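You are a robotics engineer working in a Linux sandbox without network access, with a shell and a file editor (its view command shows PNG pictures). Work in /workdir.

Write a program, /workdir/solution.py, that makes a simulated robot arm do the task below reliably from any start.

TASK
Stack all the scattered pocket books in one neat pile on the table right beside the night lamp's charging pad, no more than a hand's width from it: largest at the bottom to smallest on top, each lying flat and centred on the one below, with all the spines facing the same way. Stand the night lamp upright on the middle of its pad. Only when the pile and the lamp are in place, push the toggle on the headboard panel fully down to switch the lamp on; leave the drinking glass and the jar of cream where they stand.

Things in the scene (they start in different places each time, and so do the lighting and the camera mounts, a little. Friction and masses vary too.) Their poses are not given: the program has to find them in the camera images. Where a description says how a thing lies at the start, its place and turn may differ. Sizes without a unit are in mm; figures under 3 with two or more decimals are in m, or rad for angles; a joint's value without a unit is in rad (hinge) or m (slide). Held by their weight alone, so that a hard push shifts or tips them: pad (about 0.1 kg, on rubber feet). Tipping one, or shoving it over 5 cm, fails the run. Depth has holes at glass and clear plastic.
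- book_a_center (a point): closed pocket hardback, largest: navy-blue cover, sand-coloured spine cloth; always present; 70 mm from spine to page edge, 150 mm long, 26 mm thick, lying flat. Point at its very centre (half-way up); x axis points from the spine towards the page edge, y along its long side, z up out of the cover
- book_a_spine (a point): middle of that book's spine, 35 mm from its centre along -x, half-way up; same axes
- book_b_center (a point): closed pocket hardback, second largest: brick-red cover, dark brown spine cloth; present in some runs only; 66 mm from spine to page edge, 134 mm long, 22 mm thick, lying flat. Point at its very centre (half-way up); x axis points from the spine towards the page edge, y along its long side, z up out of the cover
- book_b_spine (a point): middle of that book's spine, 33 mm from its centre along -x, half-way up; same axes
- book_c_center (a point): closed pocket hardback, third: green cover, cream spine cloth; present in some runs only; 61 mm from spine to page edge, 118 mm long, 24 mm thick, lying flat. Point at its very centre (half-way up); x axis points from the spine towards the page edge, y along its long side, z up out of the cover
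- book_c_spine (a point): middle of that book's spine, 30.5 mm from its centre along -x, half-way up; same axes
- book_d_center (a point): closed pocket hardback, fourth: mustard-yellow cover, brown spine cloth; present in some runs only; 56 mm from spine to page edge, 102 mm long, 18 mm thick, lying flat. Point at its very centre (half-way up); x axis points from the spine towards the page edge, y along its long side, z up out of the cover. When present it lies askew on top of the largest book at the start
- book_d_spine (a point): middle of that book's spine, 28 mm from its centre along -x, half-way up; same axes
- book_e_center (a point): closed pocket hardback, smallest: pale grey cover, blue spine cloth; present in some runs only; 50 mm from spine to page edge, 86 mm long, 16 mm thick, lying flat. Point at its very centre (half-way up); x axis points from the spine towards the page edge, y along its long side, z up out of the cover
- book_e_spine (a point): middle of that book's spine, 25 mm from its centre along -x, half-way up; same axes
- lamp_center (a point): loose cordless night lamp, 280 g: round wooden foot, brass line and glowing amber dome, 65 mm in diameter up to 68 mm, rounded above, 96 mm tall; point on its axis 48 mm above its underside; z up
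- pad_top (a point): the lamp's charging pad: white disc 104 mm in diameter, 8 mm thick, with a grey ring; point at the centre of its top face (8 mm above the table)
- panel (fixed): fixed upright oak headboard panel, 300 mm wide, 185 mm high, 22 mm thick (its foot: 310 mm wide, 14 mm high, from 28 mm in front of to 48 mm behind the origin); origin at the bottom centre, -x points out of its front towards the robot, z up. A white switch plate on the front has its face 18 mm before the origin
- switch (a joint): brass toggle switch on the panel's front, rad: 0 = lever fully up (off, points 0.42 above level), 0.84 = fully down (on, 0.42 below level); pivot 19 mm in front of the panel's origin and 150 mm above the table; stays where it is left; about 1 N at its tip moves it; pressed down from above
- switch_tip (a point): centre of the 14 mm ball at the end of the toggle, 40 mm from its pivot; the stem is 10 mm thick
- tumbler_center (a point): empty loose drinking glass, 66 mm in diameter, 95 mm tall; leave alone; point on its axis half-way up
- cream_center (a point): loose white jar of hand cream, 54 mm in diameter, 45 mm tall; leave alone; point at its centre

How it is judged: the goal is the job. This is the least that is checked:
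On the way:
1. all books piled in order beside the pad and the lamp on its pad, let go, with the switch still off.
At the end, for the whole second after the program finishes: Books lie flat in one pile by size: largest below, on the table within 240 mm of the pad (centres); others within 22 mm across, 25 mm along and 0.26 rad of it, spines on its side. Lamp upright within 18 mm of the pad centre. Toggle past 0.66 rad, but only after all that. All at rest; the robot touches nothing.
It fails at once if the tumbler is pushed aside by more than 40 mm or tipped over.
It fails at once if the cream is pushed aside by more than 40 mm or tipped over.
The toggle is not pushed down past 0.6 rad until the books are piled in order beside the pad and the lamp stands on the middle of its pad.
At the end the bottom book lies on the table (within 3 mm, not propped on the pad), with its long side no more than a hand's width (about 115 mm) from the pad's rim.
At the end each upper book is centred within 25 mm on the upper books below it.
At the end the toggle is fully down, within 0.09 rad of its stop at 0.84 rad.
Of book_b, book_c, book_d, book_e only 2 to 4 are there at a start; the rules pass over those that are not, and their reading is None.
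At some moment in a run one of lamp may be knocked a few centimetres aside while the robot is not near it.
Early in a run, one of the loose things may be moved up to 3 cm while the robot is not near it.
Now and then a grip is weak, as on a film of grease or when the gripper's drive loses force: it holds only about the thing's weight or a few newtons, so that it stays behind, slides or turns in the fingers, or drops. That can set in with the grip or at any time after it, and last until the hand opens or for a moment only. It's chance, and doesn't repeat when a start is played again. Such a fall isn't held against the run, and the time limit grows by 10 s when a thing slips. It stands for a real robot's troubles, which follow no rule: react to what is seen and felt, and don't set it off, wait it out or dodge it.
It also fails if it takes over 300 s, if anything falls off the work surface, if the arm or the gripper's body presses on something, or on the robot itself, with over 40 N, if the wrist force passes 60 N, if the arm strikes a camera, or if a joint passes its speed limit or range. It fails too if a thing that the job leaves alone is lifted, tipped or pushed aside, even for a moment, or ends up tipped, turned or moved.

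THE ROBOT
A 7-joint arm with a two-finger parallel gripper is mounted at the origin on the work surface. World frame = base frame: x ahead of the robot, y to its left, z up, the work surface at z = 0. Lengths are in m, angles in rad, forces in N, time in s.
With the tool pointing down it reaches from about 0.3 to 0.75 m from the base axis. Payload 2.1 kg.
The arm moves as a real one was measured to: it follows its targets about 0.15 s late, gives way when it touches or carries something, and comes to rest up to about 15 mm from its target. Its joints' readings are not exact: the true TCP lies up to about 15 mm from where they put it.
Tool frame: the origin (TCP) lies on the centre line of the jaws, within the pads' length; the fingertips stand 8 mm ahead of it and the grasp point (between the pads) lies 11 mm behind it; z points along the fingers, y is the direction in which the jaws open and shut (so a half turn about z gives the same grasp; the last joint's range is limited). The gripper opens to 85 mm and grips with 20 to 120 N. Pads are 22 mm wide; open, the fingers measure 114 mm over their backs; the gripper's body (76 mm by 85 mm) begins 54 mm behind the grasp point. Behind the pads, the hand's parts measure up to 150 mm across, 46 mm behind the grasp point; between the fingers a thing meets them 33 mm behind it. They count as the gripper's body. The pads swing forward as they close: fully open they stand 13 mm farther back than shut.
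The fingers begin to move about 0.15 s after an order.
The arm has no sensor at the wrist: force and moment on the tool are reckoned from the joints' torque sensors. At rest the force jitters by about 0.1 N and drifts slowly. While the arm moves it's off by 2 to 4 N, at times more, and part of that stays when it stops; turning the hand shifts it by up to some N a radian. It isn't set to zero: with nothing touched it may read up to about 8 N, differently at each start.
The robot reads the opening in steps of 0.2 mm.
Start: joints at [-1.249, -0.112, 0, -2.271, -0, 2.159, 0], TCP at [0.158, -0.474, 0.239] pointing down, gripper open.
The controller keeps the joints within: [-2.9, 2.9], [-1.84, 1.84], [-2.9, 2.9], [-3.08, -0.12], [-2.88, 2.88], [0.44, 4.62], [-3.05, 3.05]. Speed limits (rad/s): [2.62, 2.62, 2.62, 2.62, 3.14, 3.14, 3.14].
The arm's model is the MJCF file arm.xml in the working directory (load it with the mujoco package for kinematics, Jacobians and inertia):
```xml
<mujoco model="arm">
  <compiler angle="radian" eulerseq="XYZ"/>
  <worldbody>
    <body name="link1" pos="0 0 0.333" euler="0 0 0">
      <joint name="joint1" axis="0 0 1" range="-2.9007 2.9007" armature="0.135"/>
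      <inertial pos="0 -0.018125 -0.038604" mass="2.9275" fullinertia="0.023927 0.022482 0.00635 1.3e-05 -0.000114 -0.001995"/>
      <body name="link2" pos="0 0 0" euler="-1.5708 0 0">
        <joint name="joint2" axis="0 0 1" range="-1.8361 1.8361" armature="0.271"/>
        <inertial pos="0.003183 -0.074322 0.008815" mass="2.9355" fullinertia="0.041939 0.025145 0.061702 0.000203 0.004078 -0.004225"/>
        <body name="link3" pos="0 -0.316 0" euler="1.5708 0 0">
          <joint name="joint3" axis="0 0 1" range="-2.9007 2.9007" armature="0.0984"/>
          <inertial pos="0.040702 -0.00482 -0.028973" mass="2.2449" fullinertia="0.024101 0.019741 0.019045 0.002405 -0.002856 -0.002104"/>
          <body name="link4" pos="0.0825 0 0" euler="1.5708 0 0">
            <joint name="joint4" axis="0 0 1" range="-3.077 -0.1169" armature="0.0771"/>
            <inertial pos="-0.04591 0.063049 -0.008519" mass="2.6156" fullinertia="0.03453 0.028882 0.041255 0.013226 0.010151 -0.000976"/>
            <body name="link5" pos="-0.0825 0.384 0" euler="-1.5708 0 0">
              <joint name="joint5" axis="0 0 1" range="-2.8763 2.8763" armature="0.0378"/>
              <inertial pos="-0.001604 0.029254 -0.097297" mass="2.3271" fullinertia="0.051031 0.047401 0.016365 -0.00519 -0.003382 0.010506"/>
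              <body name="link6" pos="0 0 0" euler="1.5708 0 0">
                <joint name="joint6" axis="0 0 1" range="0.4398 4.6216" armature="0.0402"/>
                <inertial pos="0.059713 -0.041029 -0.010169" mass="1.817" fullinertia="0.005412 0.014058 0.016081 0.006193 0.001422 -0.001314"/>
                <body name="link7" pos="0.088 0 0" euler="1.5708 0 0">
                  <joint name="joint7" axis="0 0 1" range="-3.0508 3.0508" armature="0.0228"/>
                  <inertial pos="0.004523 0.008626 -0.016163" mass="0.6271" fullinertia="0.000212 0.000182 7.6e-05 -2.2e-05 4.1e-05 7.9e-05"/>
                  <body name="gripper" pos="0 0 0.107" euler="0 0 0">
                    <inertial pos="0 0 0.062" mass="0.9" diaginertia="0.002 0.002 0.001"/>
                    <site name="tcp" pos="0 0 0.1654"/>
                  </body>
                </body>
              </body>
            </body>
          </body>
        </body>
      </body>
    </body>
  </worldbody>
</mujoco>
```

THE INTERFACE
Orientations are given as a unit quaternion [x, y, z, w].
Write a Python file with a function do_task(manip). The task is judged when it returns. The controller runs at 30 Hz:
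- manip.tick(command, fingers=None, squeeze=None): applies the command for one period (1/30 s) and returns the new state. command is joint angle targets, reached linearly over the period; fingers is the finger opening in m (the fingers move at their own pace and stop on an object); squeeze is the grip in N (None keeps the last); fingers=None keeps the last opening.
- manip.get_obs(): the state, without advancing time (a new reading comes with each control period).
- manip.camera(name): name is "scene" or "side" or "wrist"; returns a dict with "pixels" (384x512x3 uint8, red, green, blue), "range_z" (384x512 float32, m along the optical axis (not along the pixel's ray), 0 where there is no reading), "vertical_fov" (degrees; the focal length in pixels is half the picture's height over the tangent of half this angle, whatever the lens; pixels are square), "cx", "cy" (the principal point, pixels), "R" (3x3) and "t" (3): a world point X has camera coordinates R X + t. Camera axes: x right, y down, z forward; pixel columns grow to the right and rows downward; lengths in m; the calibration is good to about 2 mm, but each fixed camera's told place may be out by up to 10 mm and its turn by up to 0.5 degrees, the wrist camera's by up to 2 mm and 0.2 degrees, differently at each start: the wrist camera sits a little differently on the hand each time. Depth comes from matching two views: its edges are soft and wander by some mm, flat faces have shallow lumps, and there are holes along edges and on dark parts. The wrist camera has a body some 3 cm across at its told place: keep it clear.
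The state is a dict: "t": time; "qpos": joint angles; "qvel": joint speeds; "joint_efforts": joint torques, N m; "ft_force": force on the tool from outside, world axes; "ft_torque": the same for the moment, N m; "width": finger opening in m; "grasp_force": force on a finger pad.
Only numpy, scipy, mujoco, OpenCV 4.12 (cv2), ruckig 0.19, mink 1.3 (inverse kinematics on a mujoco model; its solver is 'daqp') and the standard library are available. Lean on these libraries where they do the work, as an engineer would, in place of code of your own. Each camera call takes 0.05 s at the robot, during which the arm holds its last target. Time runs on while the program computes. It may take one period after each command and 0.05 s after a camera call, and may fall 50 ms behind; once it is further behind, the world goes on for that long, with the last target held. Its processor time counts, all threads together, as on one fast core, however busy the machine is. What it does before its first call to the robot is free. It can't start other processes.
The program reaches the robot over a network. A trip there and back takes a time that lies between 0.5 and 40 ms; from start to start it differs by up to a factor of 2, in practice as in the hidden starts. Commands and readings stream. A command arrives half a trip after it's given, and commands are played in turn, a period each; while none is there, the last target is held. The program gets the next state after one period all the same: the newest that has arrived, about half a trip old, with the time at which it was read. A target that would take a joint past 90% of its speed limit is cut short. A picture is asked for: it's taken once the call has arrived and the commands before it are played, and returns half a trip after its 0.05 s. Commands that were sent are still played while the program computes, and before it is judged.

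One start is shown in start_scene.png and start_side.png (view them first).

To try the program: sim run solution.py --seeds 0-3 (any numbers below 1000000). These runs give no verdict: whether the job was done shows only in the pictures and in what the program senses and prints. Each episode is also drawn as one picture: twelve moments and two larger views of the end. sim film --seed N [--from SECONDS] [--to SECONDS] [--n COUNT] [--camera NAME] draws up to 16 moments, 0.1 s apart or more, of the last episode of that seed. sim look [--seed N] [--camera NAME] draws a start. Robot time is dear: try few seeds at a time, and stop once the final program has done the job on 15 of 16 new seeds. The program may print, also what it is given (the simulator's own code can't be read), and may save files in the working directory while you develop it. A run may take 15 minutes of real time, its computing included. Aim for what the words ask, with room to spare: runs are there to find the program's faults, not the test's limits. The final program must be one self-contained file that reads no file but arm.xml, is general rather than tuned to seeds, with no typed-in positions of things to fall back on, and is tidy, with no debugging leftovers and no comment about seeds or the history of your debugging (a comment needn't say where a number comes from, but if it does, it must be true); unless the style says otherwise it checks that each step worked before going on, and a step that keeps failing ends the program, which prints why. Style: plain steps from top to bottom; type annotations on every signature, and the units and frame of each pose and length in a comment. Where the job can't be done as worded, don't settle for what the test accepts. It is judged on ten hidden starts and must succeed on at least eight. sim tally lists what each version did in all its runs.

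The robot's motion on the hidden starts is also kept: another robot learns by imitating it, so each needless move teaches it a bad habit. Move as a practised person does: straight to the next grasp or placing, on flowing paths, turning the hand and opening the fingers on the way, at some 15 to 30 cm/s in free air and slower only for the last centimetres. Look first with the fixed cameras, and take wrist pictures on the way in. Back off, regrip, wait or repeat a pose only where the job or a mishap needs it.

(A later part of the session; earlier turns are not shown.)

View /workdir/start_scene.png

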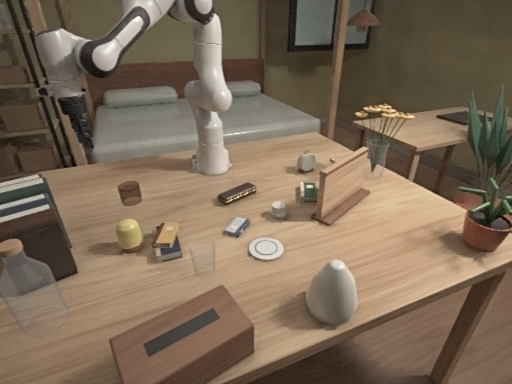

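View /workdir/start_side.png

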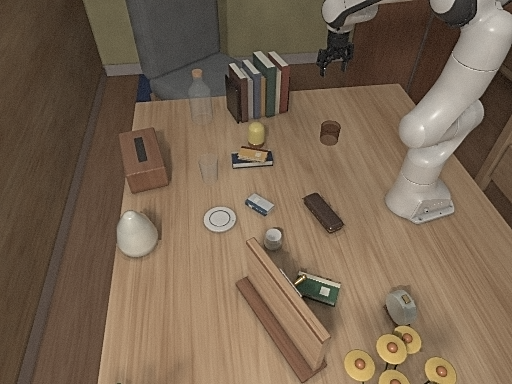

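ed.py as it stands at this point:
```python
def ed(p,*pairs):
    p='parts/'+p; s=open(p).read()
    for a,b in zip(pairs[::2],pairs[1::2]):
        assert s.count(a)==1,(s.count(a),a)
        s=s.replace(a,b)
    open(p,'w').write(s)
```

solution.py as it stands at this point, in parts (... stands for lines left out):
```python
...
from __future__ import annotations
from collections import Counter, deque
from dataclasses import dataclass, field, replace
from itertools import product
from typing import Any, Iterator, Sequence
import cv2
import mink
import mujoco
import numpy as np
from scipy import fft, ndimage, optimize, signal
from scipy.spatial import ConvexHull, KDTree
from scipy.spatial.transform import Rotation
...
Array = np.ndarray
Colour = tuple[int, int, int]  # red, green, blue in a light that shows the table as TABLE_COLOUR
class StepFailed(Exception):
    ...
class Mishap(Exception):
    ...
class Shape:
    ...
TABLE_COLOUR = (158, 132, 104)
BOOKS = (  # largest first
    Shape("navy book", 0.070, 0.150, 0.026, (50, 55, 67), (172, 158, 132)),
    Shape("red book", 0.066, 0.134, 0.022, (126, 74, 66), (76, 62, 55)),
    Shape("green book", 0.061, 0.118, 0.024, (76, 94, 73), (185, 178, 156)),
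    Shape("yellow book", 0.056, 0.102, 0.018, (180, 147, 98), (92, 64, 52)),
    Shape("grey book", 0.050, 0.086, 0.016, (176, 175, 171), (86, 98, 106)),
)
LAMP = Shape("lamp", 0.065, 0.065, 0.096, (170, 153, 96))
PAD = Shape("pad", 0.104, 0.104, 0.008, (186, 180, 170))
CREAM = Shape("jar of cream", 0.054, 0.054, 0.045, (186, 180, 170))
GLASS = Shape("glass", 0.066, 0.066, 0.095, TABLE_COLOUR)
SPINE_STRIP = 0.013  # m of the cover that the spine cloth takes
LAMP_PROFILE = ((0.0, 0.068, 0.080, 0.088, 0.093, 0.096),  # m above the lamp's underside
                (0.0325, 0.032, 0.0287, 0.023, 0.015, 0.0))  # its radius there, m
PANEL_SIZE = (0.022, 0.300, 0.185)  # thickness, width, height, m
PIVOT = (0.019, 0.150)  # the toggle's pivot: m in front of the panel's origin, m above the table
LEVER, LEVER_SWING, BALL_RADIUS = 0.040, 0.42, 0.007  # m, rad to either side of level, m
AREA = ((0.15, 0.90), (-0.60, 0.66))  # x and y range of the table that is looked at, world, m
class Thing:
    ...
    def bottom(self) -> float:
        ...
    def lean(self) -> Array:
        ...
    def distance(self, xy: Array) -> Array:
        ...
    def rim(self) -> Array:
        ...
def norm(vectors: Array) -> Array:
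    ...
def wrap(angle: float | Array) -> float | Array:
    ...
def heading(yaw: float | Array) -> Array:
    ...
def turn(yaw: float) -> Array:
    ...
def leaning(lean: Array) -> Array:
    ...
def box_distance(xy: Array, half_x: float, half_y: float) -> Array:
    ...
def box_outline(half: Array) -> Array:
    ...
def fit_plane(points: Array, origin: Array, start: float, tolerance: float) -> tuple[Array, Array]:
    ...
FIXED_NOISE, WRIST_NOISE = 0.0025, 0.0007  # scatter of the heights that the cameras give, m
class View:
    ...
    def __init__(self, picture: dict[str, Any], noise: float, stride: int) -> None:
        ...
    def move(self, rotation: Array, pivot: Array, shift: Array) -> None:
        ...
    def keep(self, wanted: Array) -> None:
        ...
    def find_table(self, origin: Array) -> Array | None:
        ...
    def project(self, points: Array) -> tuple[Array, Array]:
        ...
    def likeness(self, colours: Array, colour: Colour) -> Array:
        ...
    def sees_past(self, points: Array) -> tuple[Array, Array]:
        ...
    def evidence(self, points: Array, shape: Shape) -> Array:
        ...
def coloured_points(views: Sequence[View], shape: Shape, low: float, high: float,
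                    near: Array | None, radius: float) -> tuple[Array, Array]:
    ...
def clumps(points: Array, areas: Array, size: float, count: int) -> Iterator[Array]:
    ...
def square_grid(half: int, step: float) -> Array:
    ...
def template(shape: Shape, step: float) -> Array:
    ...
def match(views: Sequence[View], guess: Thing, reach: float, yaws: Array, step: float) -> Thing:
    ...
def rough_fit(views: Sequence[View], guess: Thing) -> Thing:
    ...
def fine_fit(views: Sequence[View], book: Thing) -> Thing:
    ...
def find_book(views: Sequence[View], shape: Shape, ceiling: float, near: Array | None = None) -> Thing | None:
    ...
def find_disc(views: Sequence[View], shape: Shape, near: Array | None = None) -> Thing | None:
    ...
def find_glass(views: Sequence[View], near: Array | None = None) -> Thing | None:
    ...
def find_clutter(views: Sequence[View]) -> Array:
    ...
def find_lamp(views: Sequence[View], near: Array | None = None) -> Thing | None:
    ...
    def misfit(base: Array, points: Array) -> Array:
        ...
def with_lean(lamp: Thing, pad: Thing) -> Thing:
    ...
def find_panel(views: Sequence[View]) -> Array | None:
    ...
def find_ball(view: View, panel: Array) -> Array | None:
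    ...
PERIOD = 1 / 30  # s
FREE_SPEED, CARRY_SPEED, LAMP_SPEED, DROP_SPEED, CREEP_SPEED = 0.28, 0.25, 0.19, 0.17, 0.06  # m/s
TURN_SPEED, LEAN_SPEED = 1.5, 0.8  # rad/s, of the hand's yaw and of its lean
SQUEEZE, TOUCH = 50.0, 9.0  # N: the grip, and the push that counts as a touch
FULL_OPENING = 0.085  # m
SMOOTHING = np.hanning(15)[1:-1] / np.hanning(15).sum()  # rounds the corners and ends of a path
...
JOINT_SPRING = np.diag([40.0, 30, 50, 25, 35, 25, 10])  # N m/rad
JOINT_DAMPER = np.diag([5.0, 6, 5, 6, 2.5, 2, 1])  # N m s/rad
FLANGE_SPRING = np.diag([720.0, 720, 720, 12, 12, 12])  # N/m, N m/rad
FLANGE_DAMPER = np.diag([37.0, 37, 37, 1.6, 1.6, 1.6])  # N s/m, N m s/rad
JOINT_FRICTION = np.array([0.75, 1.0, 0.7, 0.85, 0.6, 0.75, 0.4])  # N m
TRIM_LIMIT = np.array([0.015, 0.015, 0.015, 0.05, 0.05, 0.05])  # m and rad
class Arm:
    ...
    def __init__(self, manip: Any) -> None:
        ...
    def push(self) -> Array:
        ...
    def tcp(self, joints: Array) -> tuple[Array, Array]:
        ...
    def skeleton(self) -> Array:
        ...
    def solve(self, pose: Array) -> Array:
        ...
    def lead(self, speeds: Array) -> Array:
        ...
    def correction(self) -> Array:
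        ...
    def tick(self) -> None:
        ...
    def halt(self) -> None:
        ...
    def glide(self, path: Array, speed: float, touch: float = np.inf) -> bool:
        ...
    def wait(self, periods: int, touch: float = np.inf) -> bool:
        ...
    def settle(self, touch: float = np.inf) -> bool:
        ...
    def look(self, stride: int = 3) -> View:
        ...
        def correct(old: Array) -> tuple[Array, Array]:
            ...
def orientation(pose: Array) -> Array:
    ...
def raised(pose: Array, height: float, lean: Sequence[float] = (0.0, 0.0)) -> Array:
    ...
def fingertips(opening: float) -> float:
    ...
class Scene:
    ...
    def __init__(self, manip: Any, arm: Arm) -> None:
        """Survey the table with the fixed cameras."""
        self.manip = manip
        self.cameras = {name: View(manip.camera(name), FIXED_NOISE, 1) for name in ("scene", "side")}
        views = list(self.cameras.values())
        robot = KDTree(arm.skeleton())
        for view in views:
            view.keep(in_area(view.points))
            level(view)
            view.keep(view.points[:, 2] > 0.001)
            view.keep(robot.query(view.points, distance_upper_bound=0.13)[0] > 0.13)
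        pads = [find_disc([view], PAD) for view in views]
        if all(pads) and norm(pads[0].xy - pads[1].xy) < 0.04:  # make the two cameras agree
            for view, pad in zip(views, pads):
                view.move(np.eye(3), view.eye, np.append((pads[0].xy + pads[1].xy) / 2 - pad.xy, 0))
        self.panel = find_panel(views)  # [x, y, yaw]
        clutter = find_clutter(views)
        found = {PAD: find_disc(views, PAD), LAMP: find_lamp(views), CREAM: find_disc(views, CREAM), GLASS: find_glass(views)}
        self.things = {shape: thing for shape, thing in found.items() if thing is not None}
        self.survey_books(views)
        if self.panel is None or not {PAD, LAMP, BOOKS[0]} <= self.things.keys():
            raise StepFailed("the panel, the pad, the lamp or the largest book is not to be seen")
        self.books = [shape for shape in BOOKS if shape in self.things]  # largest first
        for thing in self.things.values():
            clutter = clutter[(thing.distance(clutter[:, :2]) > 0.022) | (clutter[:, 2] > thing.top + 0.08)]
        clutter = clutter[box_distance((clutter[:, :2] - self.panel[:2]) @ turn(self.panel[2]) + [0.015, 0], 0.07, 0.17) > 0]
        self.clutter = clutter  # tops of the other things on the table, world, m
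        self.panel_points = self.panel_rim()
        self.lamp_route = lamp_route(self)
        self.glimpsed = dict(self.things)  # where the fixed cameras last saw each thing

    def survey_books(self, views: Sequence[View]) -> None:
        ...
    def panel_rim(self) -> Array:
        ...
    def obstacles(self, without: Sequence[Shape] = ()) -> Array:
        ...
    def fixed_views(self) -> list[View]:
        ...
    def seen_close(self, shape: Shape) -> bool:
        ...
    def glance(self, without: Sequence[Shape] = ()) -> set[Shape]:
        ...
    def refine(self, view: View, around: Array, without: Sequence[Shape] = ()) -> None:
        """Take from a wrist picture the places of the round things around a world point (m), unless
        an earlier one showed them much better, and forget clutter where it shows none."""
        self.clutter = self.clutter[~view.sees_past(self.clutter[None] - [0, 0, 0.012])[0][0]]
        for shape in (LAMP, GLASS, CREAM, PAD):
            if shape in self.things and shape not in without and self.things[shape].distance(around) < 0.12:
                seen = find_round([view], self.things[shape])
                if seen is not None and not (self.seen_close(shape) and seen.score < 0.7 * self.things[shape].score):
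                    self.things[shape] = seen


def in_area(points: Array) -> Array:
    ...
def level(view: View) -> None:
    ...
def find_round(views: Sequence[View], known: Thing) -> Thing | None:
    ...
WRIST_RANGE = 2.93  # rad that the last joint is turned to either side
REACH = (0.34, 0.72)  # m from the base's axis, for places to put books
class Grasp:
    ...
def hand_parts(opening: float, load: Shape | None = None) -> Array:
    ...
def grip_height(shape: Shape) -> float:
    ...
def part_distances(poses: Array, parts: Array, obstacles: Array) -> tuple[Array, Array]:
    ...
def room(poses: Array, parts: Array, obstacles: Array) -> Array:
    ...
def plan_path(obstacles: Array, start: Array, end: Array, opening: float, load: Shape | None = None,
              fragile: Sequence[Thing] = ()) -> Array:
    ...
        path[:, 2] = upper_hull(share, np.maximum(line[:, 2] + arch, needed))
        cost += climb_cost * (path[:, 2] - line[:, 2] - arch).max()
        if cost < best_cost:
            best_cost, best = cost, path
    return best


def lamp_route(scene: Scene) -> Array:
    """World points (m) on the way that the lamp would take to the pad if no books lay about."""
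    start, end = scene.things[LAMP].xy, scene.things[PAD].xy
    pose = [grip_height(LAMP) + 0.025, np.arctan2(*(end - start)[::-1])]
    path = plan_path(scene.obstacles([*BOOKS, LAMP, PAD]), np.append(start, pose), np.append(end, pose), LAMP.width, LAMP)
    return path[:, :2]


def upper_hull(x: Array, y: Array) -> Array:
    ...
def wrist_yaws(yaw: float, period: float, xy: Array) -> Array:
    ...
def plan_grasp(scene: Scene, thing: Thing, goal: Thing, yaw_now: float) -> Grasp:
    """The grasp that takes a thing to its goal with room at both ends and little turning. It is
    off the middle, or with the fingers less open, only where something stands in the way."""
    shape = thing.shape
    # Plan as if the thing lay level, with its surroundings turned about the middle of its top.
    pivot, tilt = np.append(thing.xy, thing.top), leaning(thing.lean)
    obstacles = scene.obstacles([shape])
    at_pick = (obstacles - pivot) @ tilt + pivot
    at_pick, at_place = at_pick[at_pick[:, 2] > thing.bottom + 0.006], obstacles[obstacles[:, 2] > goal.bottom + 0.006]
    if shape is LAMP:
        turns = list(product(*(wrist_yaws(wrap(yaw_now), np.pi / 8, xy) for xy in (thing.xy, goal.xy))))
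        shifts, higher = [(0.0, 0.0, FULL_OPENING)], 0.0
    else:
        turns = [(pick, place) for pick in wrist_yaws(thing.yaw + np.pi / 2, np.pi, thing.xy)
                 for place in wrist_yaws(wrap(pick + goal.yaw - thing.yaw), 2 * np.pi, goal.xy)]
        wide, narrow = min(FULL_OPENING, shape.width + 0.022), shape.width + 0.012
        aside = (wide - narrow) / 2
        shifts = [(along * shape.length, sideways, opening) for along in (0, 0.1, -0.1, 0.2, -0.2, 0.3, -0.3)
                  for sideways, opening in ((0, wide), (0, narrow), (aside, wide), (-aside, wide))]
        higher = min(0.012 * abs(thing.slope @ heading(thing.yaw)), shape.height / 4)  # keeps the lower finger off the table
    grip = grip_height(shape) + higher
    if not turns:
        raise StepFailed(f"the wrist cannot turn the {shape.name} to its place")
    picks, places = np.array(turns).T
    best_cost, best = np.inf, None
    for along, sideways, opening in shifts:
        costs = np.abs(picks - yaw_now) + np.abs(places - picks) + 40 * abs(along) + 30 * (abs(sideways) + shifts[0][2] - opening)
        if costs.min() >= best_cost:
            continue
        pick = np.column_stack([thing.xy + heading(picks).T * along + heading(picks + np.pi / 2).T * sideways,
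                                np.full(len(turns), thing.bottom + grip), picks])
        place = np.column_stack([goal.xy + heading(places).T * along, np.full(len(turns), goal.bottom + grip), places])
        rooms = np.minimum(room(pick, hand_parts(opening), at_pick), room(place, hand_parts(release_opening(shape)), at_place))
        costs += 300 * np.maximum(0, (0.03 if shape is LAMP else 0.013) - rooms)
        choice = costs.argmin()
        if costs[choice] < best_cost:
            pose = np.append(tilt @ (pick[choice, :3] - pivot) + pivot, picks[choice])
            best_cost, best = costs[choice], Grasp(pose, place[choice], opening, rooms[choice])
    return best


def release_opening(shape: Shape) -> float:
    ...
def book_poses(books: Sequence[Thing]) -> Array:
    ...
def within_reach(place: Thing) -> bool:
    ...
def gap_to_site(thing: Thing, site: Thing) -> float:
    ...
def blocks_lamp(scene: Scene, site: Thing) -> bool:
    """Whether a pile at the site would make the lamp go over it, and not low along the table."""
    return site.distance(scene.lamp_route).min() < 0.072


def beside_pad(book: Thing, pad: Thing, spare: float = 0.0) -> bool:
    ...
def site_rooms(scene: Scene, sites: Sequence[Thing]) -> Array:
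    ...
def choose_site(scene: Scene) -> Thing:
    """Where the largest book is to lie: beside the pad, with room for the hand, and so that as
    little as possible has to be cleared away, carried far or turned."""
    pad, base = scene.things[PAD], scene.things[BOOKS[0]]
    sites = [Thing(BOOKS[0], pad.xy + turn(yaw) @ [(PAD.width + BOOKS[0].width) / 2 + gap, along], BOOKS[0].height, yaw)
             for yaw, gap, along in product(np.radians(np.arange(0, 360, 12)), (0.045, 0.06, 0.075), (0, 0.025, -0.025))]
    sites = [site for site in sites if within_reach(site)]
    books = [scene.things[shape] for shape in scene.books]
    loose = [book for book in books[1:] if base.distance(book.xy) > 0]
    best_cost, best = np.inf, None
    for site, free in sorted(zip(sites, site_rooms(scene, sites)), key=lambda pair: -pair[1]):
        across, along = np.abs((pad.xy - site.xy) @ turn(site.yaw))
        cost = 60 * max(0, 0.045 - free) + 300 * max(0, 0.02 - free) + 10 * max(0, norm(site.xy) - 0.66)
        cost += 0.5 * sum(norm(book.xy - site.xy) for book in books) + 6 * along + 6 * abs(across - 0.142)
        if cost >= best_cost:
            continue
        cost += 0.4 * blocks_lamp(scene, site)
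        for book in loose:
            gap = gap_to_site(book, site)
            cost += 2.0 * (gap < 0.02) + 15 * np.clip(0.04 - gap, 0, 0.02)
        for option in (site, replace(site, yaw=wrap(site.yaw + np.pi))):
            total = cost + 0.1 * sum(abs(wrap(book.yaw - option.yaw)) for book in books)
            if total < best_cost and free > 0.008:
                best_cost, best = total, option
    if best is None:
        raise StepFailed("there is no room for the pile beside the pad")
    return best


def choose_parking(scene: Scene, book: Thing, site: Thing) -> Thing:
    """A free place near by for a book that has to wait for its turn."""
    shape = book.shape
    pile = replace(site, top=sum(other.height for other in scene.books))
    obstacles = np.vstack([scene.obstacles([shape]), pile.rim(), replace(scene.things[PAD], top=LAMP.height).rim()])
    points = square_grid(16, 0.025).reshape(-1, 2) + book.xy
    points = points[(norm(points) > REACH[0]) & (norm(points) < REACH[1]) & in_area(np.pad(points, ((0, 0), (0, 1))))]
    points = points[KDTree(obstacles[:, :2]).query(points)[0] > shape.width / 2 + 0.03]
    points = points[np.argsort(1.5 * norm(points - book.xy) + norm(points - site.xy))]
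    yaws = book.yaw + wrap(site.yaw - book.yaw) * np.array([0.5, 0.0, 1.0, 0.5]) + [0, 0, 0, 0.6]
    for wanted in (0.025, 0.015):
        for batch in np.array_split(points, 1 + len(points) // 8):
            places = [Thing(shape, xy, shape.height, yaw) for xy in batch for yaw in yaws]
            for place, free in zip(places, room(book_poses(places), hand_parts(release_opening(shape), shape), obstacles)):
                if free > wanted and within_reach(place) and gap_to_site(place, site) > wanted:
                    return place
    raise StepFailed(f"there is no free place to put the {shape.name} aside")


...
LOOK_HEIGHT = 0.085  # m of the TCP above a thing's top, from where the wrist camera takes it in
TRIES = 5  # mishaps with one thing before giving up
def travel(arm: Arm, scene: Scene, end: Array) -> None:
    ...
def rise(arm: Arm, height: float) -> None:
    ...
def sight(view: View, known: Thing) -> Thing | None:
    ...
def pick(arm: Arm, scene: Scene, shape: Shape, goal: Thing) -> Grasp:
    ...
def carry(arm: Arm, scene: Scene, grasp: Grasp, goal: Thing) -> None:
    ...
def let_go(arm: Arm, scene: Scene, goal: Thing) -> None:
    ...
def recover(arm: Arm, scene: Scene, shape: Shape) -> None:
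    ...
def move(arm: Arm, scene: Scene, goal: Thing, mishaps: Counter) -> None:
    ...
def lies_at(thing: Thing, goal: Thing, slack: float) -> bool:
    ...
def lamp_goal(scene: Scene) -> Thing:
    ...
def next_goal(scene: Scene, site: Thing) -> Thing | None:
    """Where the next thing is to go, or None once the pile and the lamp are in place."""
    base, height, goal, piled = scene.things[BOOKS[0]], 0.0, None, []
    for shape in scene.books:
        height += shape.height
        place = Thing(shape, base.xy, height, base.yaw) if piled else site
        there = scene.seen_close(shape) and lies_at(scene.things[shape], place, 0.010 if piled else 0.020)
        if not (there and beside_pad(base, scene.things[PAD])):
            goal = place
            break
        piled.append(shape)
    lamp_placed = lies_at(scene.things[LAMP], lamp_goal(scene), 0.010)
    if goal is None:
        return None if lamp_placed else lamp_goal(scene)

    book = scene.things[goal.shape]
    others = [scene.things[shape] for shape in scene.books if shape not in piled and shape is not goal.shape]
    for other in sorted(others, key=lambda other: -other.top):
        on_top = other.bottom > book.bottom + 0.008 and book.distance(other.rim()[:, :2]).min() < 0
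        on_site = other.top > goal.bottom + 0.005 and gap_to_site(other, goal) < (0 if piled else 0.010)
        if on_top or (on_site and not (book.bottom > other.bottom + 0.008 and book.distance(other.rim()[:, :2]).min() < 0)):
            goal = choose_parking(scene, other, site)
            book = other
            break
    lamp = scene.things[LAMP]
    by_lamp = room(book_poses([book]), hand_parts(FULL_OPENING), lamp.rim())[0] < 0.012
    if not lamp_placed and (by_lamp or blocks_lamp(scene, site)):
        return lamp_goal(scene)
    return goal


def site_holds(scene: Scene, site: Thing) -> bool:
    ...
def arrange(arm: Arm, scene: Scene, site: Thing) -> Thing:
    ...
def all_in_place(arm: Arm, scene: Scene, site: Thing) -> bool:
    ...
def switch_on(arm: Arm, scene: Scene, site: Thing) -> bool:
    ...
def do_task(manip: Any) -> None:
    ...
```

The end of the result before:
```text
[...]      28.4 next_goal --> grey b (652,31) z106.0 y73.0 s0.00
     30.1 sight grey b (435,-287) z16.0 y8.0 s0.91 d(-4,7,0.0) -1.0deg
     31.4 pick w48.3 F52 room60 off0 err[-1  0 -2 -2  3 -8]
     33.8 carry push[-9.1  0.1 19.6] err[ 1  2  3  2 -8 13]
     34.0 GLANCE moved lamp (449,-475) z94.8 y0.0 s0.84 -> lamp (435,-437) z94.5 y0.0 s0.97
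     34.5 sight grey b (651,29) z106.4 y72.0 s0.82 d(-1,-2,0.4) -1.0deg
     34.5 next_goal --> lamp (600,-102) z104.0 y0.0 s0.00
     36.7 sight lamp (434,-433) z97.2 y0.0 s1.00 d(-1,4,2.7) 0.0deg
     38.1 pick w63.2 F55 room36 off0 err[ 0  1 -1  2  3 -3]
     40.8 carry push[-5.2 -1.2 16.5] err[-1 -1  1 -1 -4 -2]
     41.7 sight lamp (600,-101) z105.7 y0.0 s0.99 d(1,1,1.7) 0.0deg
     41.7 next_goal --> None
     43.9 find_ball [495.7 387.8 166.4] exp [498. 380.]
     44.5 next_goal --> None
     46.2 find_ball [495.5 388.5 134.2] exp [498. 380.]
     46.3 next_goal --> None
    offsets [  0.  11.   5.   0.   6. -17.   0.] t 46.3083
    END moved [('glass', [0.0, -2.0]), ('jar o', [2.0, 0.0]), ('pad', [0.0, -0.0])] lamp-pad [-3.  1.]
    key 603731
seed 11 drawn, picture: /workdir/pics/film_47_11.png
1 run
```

```bash
cd /workdir; sim film --seed 1 --from 42.1 --to 43.2 --n 12 --camera scene; sim film --seed 14 --from 31.6 --to 35.8 --n 12 --camera wrist; ls -t pics | head -2
```

```text
picture: /workdir/pics/part_1_1.png
picture: /workdir/pics/part_2_14.png
part_2_14.png
part_1_1.png
```

View /workdir/pics/part_1_1.png

View /workdir/pics/part_2_14.png

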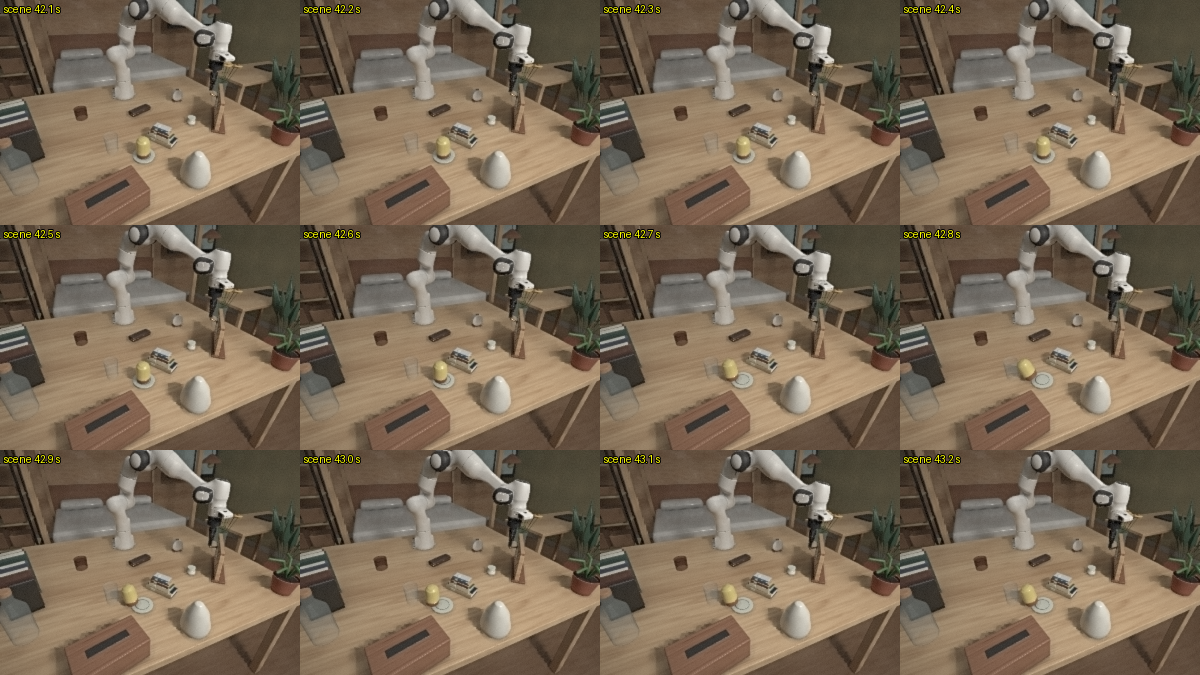

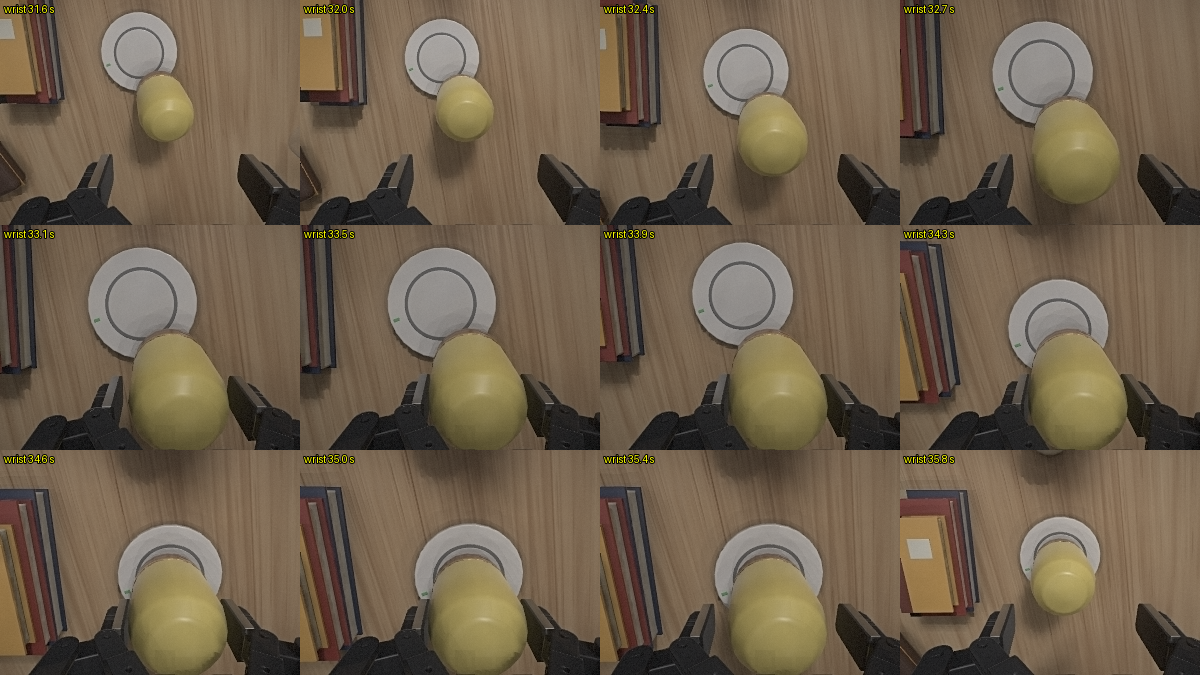

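```bash
cd /workdir; export OPENBLAS_NUM_THREADS=1; python - <<'E'
from ed import ed
ed('4_world.py','''(m), unless
        an earlier one showed them much better, and forget clutter where it shows none."""''','''(m), and
        forget clutter where it shows none."""''',
"if seen is not None and not (self.seen_close(shape) and seen.score < 0.7 * self.things[shape].score):","if seen is not None and seen.score > 0.3:",
'''def lamp_route(scene: Scene) -> Array:
    """World points (m) on the way that the lamp would take to the pad if no books lay about."""''','''def lamp_route(scene: Scene, pile: Thing | None = None) -> Array:
    """Hand poses on the way that the lamp would take to the pad with no books about but the pile."""''',
'''    path = plan_path(scene.obstacles([*BOOKS, LAMP, PAD]), np.append(start, pose), np.append(end, pose), LAMP.width, LAMP)
    return path[:, :2]
''','''    obstacles = np.vstack([scene.obstacles([*BOOKS, LAMP, PAD]), *([] if pile is None else [pile.rim()])])
    return plan_path(obstacles, np.append(start, pose), np.append(end, pose), LAMP.width, LAMP)


def full_pile(scene: Scene, site: Thing) -> Thing:
    """The room that all the books will take up at the site."""
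    return replace(site, top=sum(shape.height for shape in scene.books))
''',
'''    """Whether a pile at the site would make the lamp go over it, and not low along the table."""
    return site.distance(scene.lamp_route).min() < 0.072
''','''    """Whether a pile at the site would crowd the lamp, or make it go high up on its way to the pad."""
    climb = np.ptp(lamp_route(scene, full_pile(scene, site))[:, 2]) - np.ptp(lamp_route(scene)[:, 2])
    return climb > 0.02 or site.distance(scene.things[LAMP].xy) < 0.06
''',"        self.lamp_route = lamp_route(self)\n","",
"        cost += 0.4 * blocks_lamp(scene, site)\n","        cost += 1.2 * (site.distance(route).min() < 0.072)\n",
"    best_cost, best = np.inf, None\n    for site, free","    route = lamp_route(scene)[:, :2]\n    best_cost, best = np.inf, None\n    for site, free",
"    pile = replace(site, top=sum(other.height for other in scene.books))\n    obstacles = np.vstack([scene.obstacles([shape]), pile.rim(), replace(scene.things[PAD], top=LAMP.height).rim()])",
"    obstacles = np.vstack([scene.obstacles([shape]), full_pile(scene, site).rim(), replace(scene.things[PAD], top=LAMP.height).rim()])",
"little as possible has to be cleared away, carried far or turned.","little as possible has to be cleared away, carried far or turned, and the lamp's way stays free.")
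ed('5_task.py','''    lamp = scene.things[LAMP]
    by_lamp = room(book_poses([book]), hand_parts(FULL_OPENING), lamp.rim())[0] < 0.012
    if not lamp_placed and (by_lamp or blocks_lamp(scene, site)):
        return lamp_goal(scene)
''','''    # The lamp comes last, unless it is in the hand's way or the pile is about to bar its way.
    by_lamp = room(book_poses([book]), hand_parts(book.shape.width + 0.012), scene.things[LAMP].rim())[0] < 0.008
    if not lamp_placed and (by_lamp or (goal is site and blocks_lamp(scene, site))):
        return lamp_goal(scene)
''')
E
cat parts/*.py > solution.py; python tp.py 0 36 | cut -d'|' -f2 | nl -v0| grep -E "lam.*'.*'.*\]|lam r[0-9]* o0 z1[3-9]"
cat > drop_tail.py <<'E'

_carry=carry; _n=[0]; _DROPS=%s
def carry(arm,scene,grasp,goal):
    _n[0]+=1; f=_DROPS.get(_n[0]); m=arm.manip; T=m.tick; st=[0]; D=norm(grasp.pick[:2]-grasp.place[:2])
    def tick(c,fi=None,q=None):
        if f is not None and (st[0] or norm(arm.asked[-1][:2]-grasp.place[:2])<min(f,.8*D)):
            st[0]+=1
            if st[0]==1: _say('TEST DROP')
            o=dict(T(c,.085,q))
            if o['width']>goal.shape.width+.008: o['width']=0.
            return o
        return T(c,fi,q)
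    m.tick=tick
    try: _carry(arm,scene,grasp,goal)
    finally: del m.tick
E
cat > drop.sh <<'E'
cd /workdir; cat parts/*.py > solution.py; (cat solution.py dbg_tail.py; sed "s/%s/$2/" drop_tail.py) > drop.py; sim run drop.py --seeds $1 | tee -a drops.log | grep -v -E " pick w| carry push"
E
bash drop.sh 3 "{2:.09,4:.09,6:.06,8:.2}"; bash drop.sh 7 "{1:.2,4:.07,6:.12,8:.08}"
```

```text
    14	 0.57 0.06 0.04 0.032 ['yel r15 o5 z70', 'nav r2 o45 z56', 'lam r60 o0 z95', 'red r40 o0 z77', 'yel r43 o0 z91']
    15	 0.53 0.05 0.04 0.035 ['yel r55 o0 z67', 'nav r18 o0 z52', 'gre r23 o0 z82', 'yel r60 o0 z93', 'gre r25 o0 z112', 'lam r52 o0 z168']
    26	 0.44 0.06 0.03 0.028 ['yel r43 o0 z68', 'red r16 o0 z52', 'gre r57 o0 z48', 'lam r60 o0 z95', 'nav r16 o15 z66', 'red r39 o0 z69', 'gre r41 o0 z92', 'yel r56 o0 z115', 'gre r36 o0 z134']
    27	 0.47 0.05 0.03 0.032 ['yel r32 o0 z68', 'lam r52 o0 z97', 'nav r20 o15 z66', 'red r39 o0 z80', 'gre r41 o0 z91', 'yel r56 o0 z115']
    28	 0.46 0.06 0.03 0.043 ['yel r28 o0 z68', 'gre r14 o5 z54', 'red r22 o0 z46', 'lam r33 o0 z99', 'nav r38 o0 z76', 'red r39 o0 z70', 'gre r24 o0 z91', 'yel r38 o0 z115', 'gre r51 o0 z134']
    32	 0.46 0.05 0.05 0.037 ['yel r55 o0 z70', 'lam r35 o0 z114', 'nav r38 o0 z52', 'red r40 o0 z81', 'yel r43 o0 z91', 'gre r54 o0 z110']
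    35	 0.46 0.06 0.05 0.036 ['yel r59 o0 z67', 'nav r28 o0 z44', 'red r58 o0 z72', 'gre r15 o5 z97', 'yel r50 o0 z115', 'gre r60 o0 z134', 'lam r47 o0 z168']
seed 3: ran (57.75 s, 0.71 s of it while the program computed)
  peaks (forces smoothed over 0.04 s; joint_speed as a share of its limit): {'wrist_N': 14.52, 'joint_speed': 0.53}
  printed:
    navy book: it slipped out of the fingers
    red book: it slipped out of the fingers
    yellow book: it slipped out of the fingers
    grey book: it slipped out of the fingers
    done: the books are piled, the lamp is on its pad and the toggle is down
      0.5 next_goal --> yellow (322,164) z18.0 y49.5 s0.00
      3.5 sight yellow (473,184) z43.9 y120.0 s0.88 d(1,-5,2.4) -3.0deg
      7.3 sight yellow (324,165) z18.0 y50.0 s0.86 d(2,2,0.0) 0.5deg
      7.3 next_goal --> navy b (544,106) z26.0 y-24.0 s0.00
      8.2 sight navy b (483,186) z26.0 y92.0 s0.87 d(-2,-4,0.0) -1.0deg
     10.3 TEST DROP
     10.6 carry MISHAP it slipped out of the fingers
     11.8 sight navy b (507,159) z26.0 y54.0 s0.86 d(-9,18,0.0) -38.0deg
     11.8 next_goal --> navy b (544,106) z26.0 y-24.0 s0.00
     12.4 sight navy b (506,159) z26.0 y54.0 s0.88 d(-0,-1,0.0) 0.0deg
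     16.6 sight navy b (542,105) z26.0 y-26.0 s0.82 d(-2,-1,0.0) -2.0deg
     16.6 next_goal --> red bo (542,105) z48.0 y-26.0 s0.00
     17.6 sight red bo (465,-69) z22.0 y-41.0 s0.86 d(4,-5,0.0) 1.0deg
     19.8 TEST DROP
     20.0 carry MISHAP it slipped out of the fingers
     21.2 sight red bo (521,61) z47.7 y-30.0 s0.83 d(-20,-44,25.7) 11.0deg
     21.2 next_goal --> red bo (542,105) z48.0 y-26.0 s0.00
     21.7 sight red bo (522,62) z47.8 y-30.0 s0.85 d(1,1,0.1) 0.0deg
     25.1 sight red bo (540,103) z47.9 y-26.0 s0.78 d(-2,-2,-0.1) 0.0deg
     25.1 next_goal --> yellow (542,105) z66.0 y-26.0 s0.00
     26.3 sight yellow (325,165) z18.1 y49.0 s0.87 d(0,-0,0.1) -1.0deg
     28.7 TEST DROP
     28.9 carry MISHAP it slipped out of the fingers
     30.1 sight yellow (519,110) z65.7 y-15.0 s0.85 d(-23,5,47.7) -64.0deg
     30.1 next_goal --> yellow (542,105) z66.0 y-26.0 s0.00
     30.5 sight yellow (518,109) z65.8 y-16.0 s0.85 d(-0,-1,0.0) -1.0deg
     33.7 sight yellow (540,106) z66.0 y-25.0 s0.87 d(-2,1,-0.0) 1.0deg
     33.7 next_goal --> grey b (542,105) z82.0 y-26.0 s0.00
     35.5 sight grey b (414,-295) z16.1 y-65.0 s0.94 d(-0,-8,0.1) -2.0deg
     38.1 TEST DROP
     38.4 carry MISHAP it slipped out of the fingers
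     39.3 sight grey b (477,-24) z16.0 y-36.0 s0.92 d(-39,-48,-0.1) 29.0deg
     39.4 next_goal --> grey b (542,105) z82.0 y-26.0 s0.00
     39.9 sight grey b (479,-24) z16.0 y-36.0 s0.92 d(1,-0,0.0) 0.0deg
     43.2 GLANCE moved lamp (553,-340) z88.1 y0.0 s0.87 -> lamp (507,-334) z97.0 y0.0 s1.00
     43.7 sight grey b (541,104) z81.9 y-26.0 s0.91 d(-1,-1,-0.1) 0.0deg
     43.7 next_goal --> lamp (692,34) z104.0 y0.0 s0.00
     45.6 sight lamp (508,-341) z96.9 y0.0 s1.00 d(1,-7,-0.1) 0.0deg
     51.2 sight lamp (691,34) z105.5 y0.0 s1.00 d(-0,0,1.5) 0.0deg
     51.2 next_goal --> None
     53.5 find_ball [486.5 350.  162.5] exp [485. 363.]
     54.2 next_goal --> None
     55.8 find_ball [487.1 352.6 133.5] exp [485. 363.]
     55.9 next_goal --> None
    offsets [  0.   8.  -1. -12.   9.  -6.  -0.] t 55.9333
    END moved [('glass', [-2.0, 0.0]), ('jar o', [-2.0, 0.0]), ('pad', [0.0, 2.0])] lamp-pad [-4. -1.]
    key 715955
seed 3 drawn, picture: /workdir/pics/film_48_3.png
1 run
seed 7: ran (37.13 s, 0.88 s of it while the program computed)
  peaks (forces smoothed over 0.04 s; joint_speed as a share of its limit): {'wrist_N': 10.7, 'joint_speed': 0.51}
  printed:
    yellow book: it slipped out of the fingers
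    green book: it slipped out of the fingers
    yellow book: it slipped out of the fingers
    yellow book: it is not where it was seen
    yellow book: it is not where it was seen
    yellow book: it is not where it was seen
    yellow book: it is not where it was seen
    giving up: the yellow book could not be moved: it is not where it was seen
      0.6 next_goal --> yellow (672,141) z18.0 y132.0 s0.00
      3.6 sight yellow (496,213) z43.9 y78.0 s0.88 d(-1,-2,0.0) 0.0deg
      5.5 TEST DROP
      5.8 carry MISHAP it slipped out of the fingers
      6.9 sight yellow (575,176) z43.6 y102.0 s0.86 d(-64,21,-0.3) 24.0deg
      7.0 next_goal --> yellow (700,126) z18.0 y117.0 s0.00
      7.6 sight yellow (573,175) z43.8 y103.0 s0.86 d(-1,-0,0.2) 1.0deg
     11.3 sight yellow (699,125) z18.0 y117.0 s0.87 d(-1,-1,0.0) -0.0deg
     11.3 next_goal --> navy b (595,-4) z26.0 y132.0 s0.00
     12.4 sight navy b (513,210) z26.0 y76.0 s0.87 d(-0,-3,0.0) -2.0deg
     16.3 GLANCE moved lamp (543,-363) z93.7 y0.0 s0.89 -> lamp (491,-346) z95.1 y0.0 s1.00
     16.8 sight navy b (595,-3) z26.0 y132.0 s0.86 d(-0,0,0.0) 0.0deg
     16.8 next_goal --> green  (595,-3) z50.0 y132.0 s0.00
     17.9 sight green  (564,-212) z24.0 y136.0 s0.87 d(-3,-4,0.0) 1.0deg
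     20.3 TEST DROP
     20.6 carry MISHAP it slipped out of the fingers
     21.8 sight green  (593,-37) z49.7 y131.0 s0.85 d(-2,-34,25.7) -5.0deg
     21.8 next_goal --> green  (595,-3) z50.0 y132.0 s0.00
     22.3 sight green  (593,-37) z49.8 y131.0 s0.86 d(-0,0,0.1) 0.0deg
     25.7 sight green  (596,-6) z49.7 y131.0 s0.89 d(1,-3,-0.3) -1.0deg
     25.7 next_goal --> yellow (595,-3) z68.0 y132.0 s0.00
     26.6 sight yellow (699,123) z18.0 y116.0 s0.87 d(0,-2,0.0) -1.0deg
     28.6 TEST DROP
     28.9 carry MISHAP it slipped out of the fingers
     29.9 sight None
     30.2 next_goal --> yellow (595,-3) z68.0 y132.0 s0.00
     30.9 sight None
     30.9 pick MISHAP it is not where it was seen
     31.8 sight None
     32.0 next_goal --> yellow (595,-3) z68.0 y132.0 s0.00
     32.4 sight None
     32.4 pick MISHAP it is not where it was seen
     33.3 sight None
     33.5 next_goal --> yellow (595,-3) z68.0 y132.0 s0.00
     33.9 sight None
     33.9 pick MISHAP it is not where it was seen
     34.8 sight None
     35.0 next_goal --> yellow (595,-3) z68.0 y132.0 s0.00
     35.4 sight None
     35.4 pick MISHAP it is not where it was seen
    offsets [  0.   9.   2. -10.   7. -11.   0.] t 35.375
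    END moved [('glass', [34.0, -4.0]), ('jar o', [-2.0, -2.0]), ('pad', [0.0, 2.0])] lamp-pad [-203. -230.]
    key 851923
seed 7 drawn, picture: /workdir/pics/film_49_7.png
1 run
```

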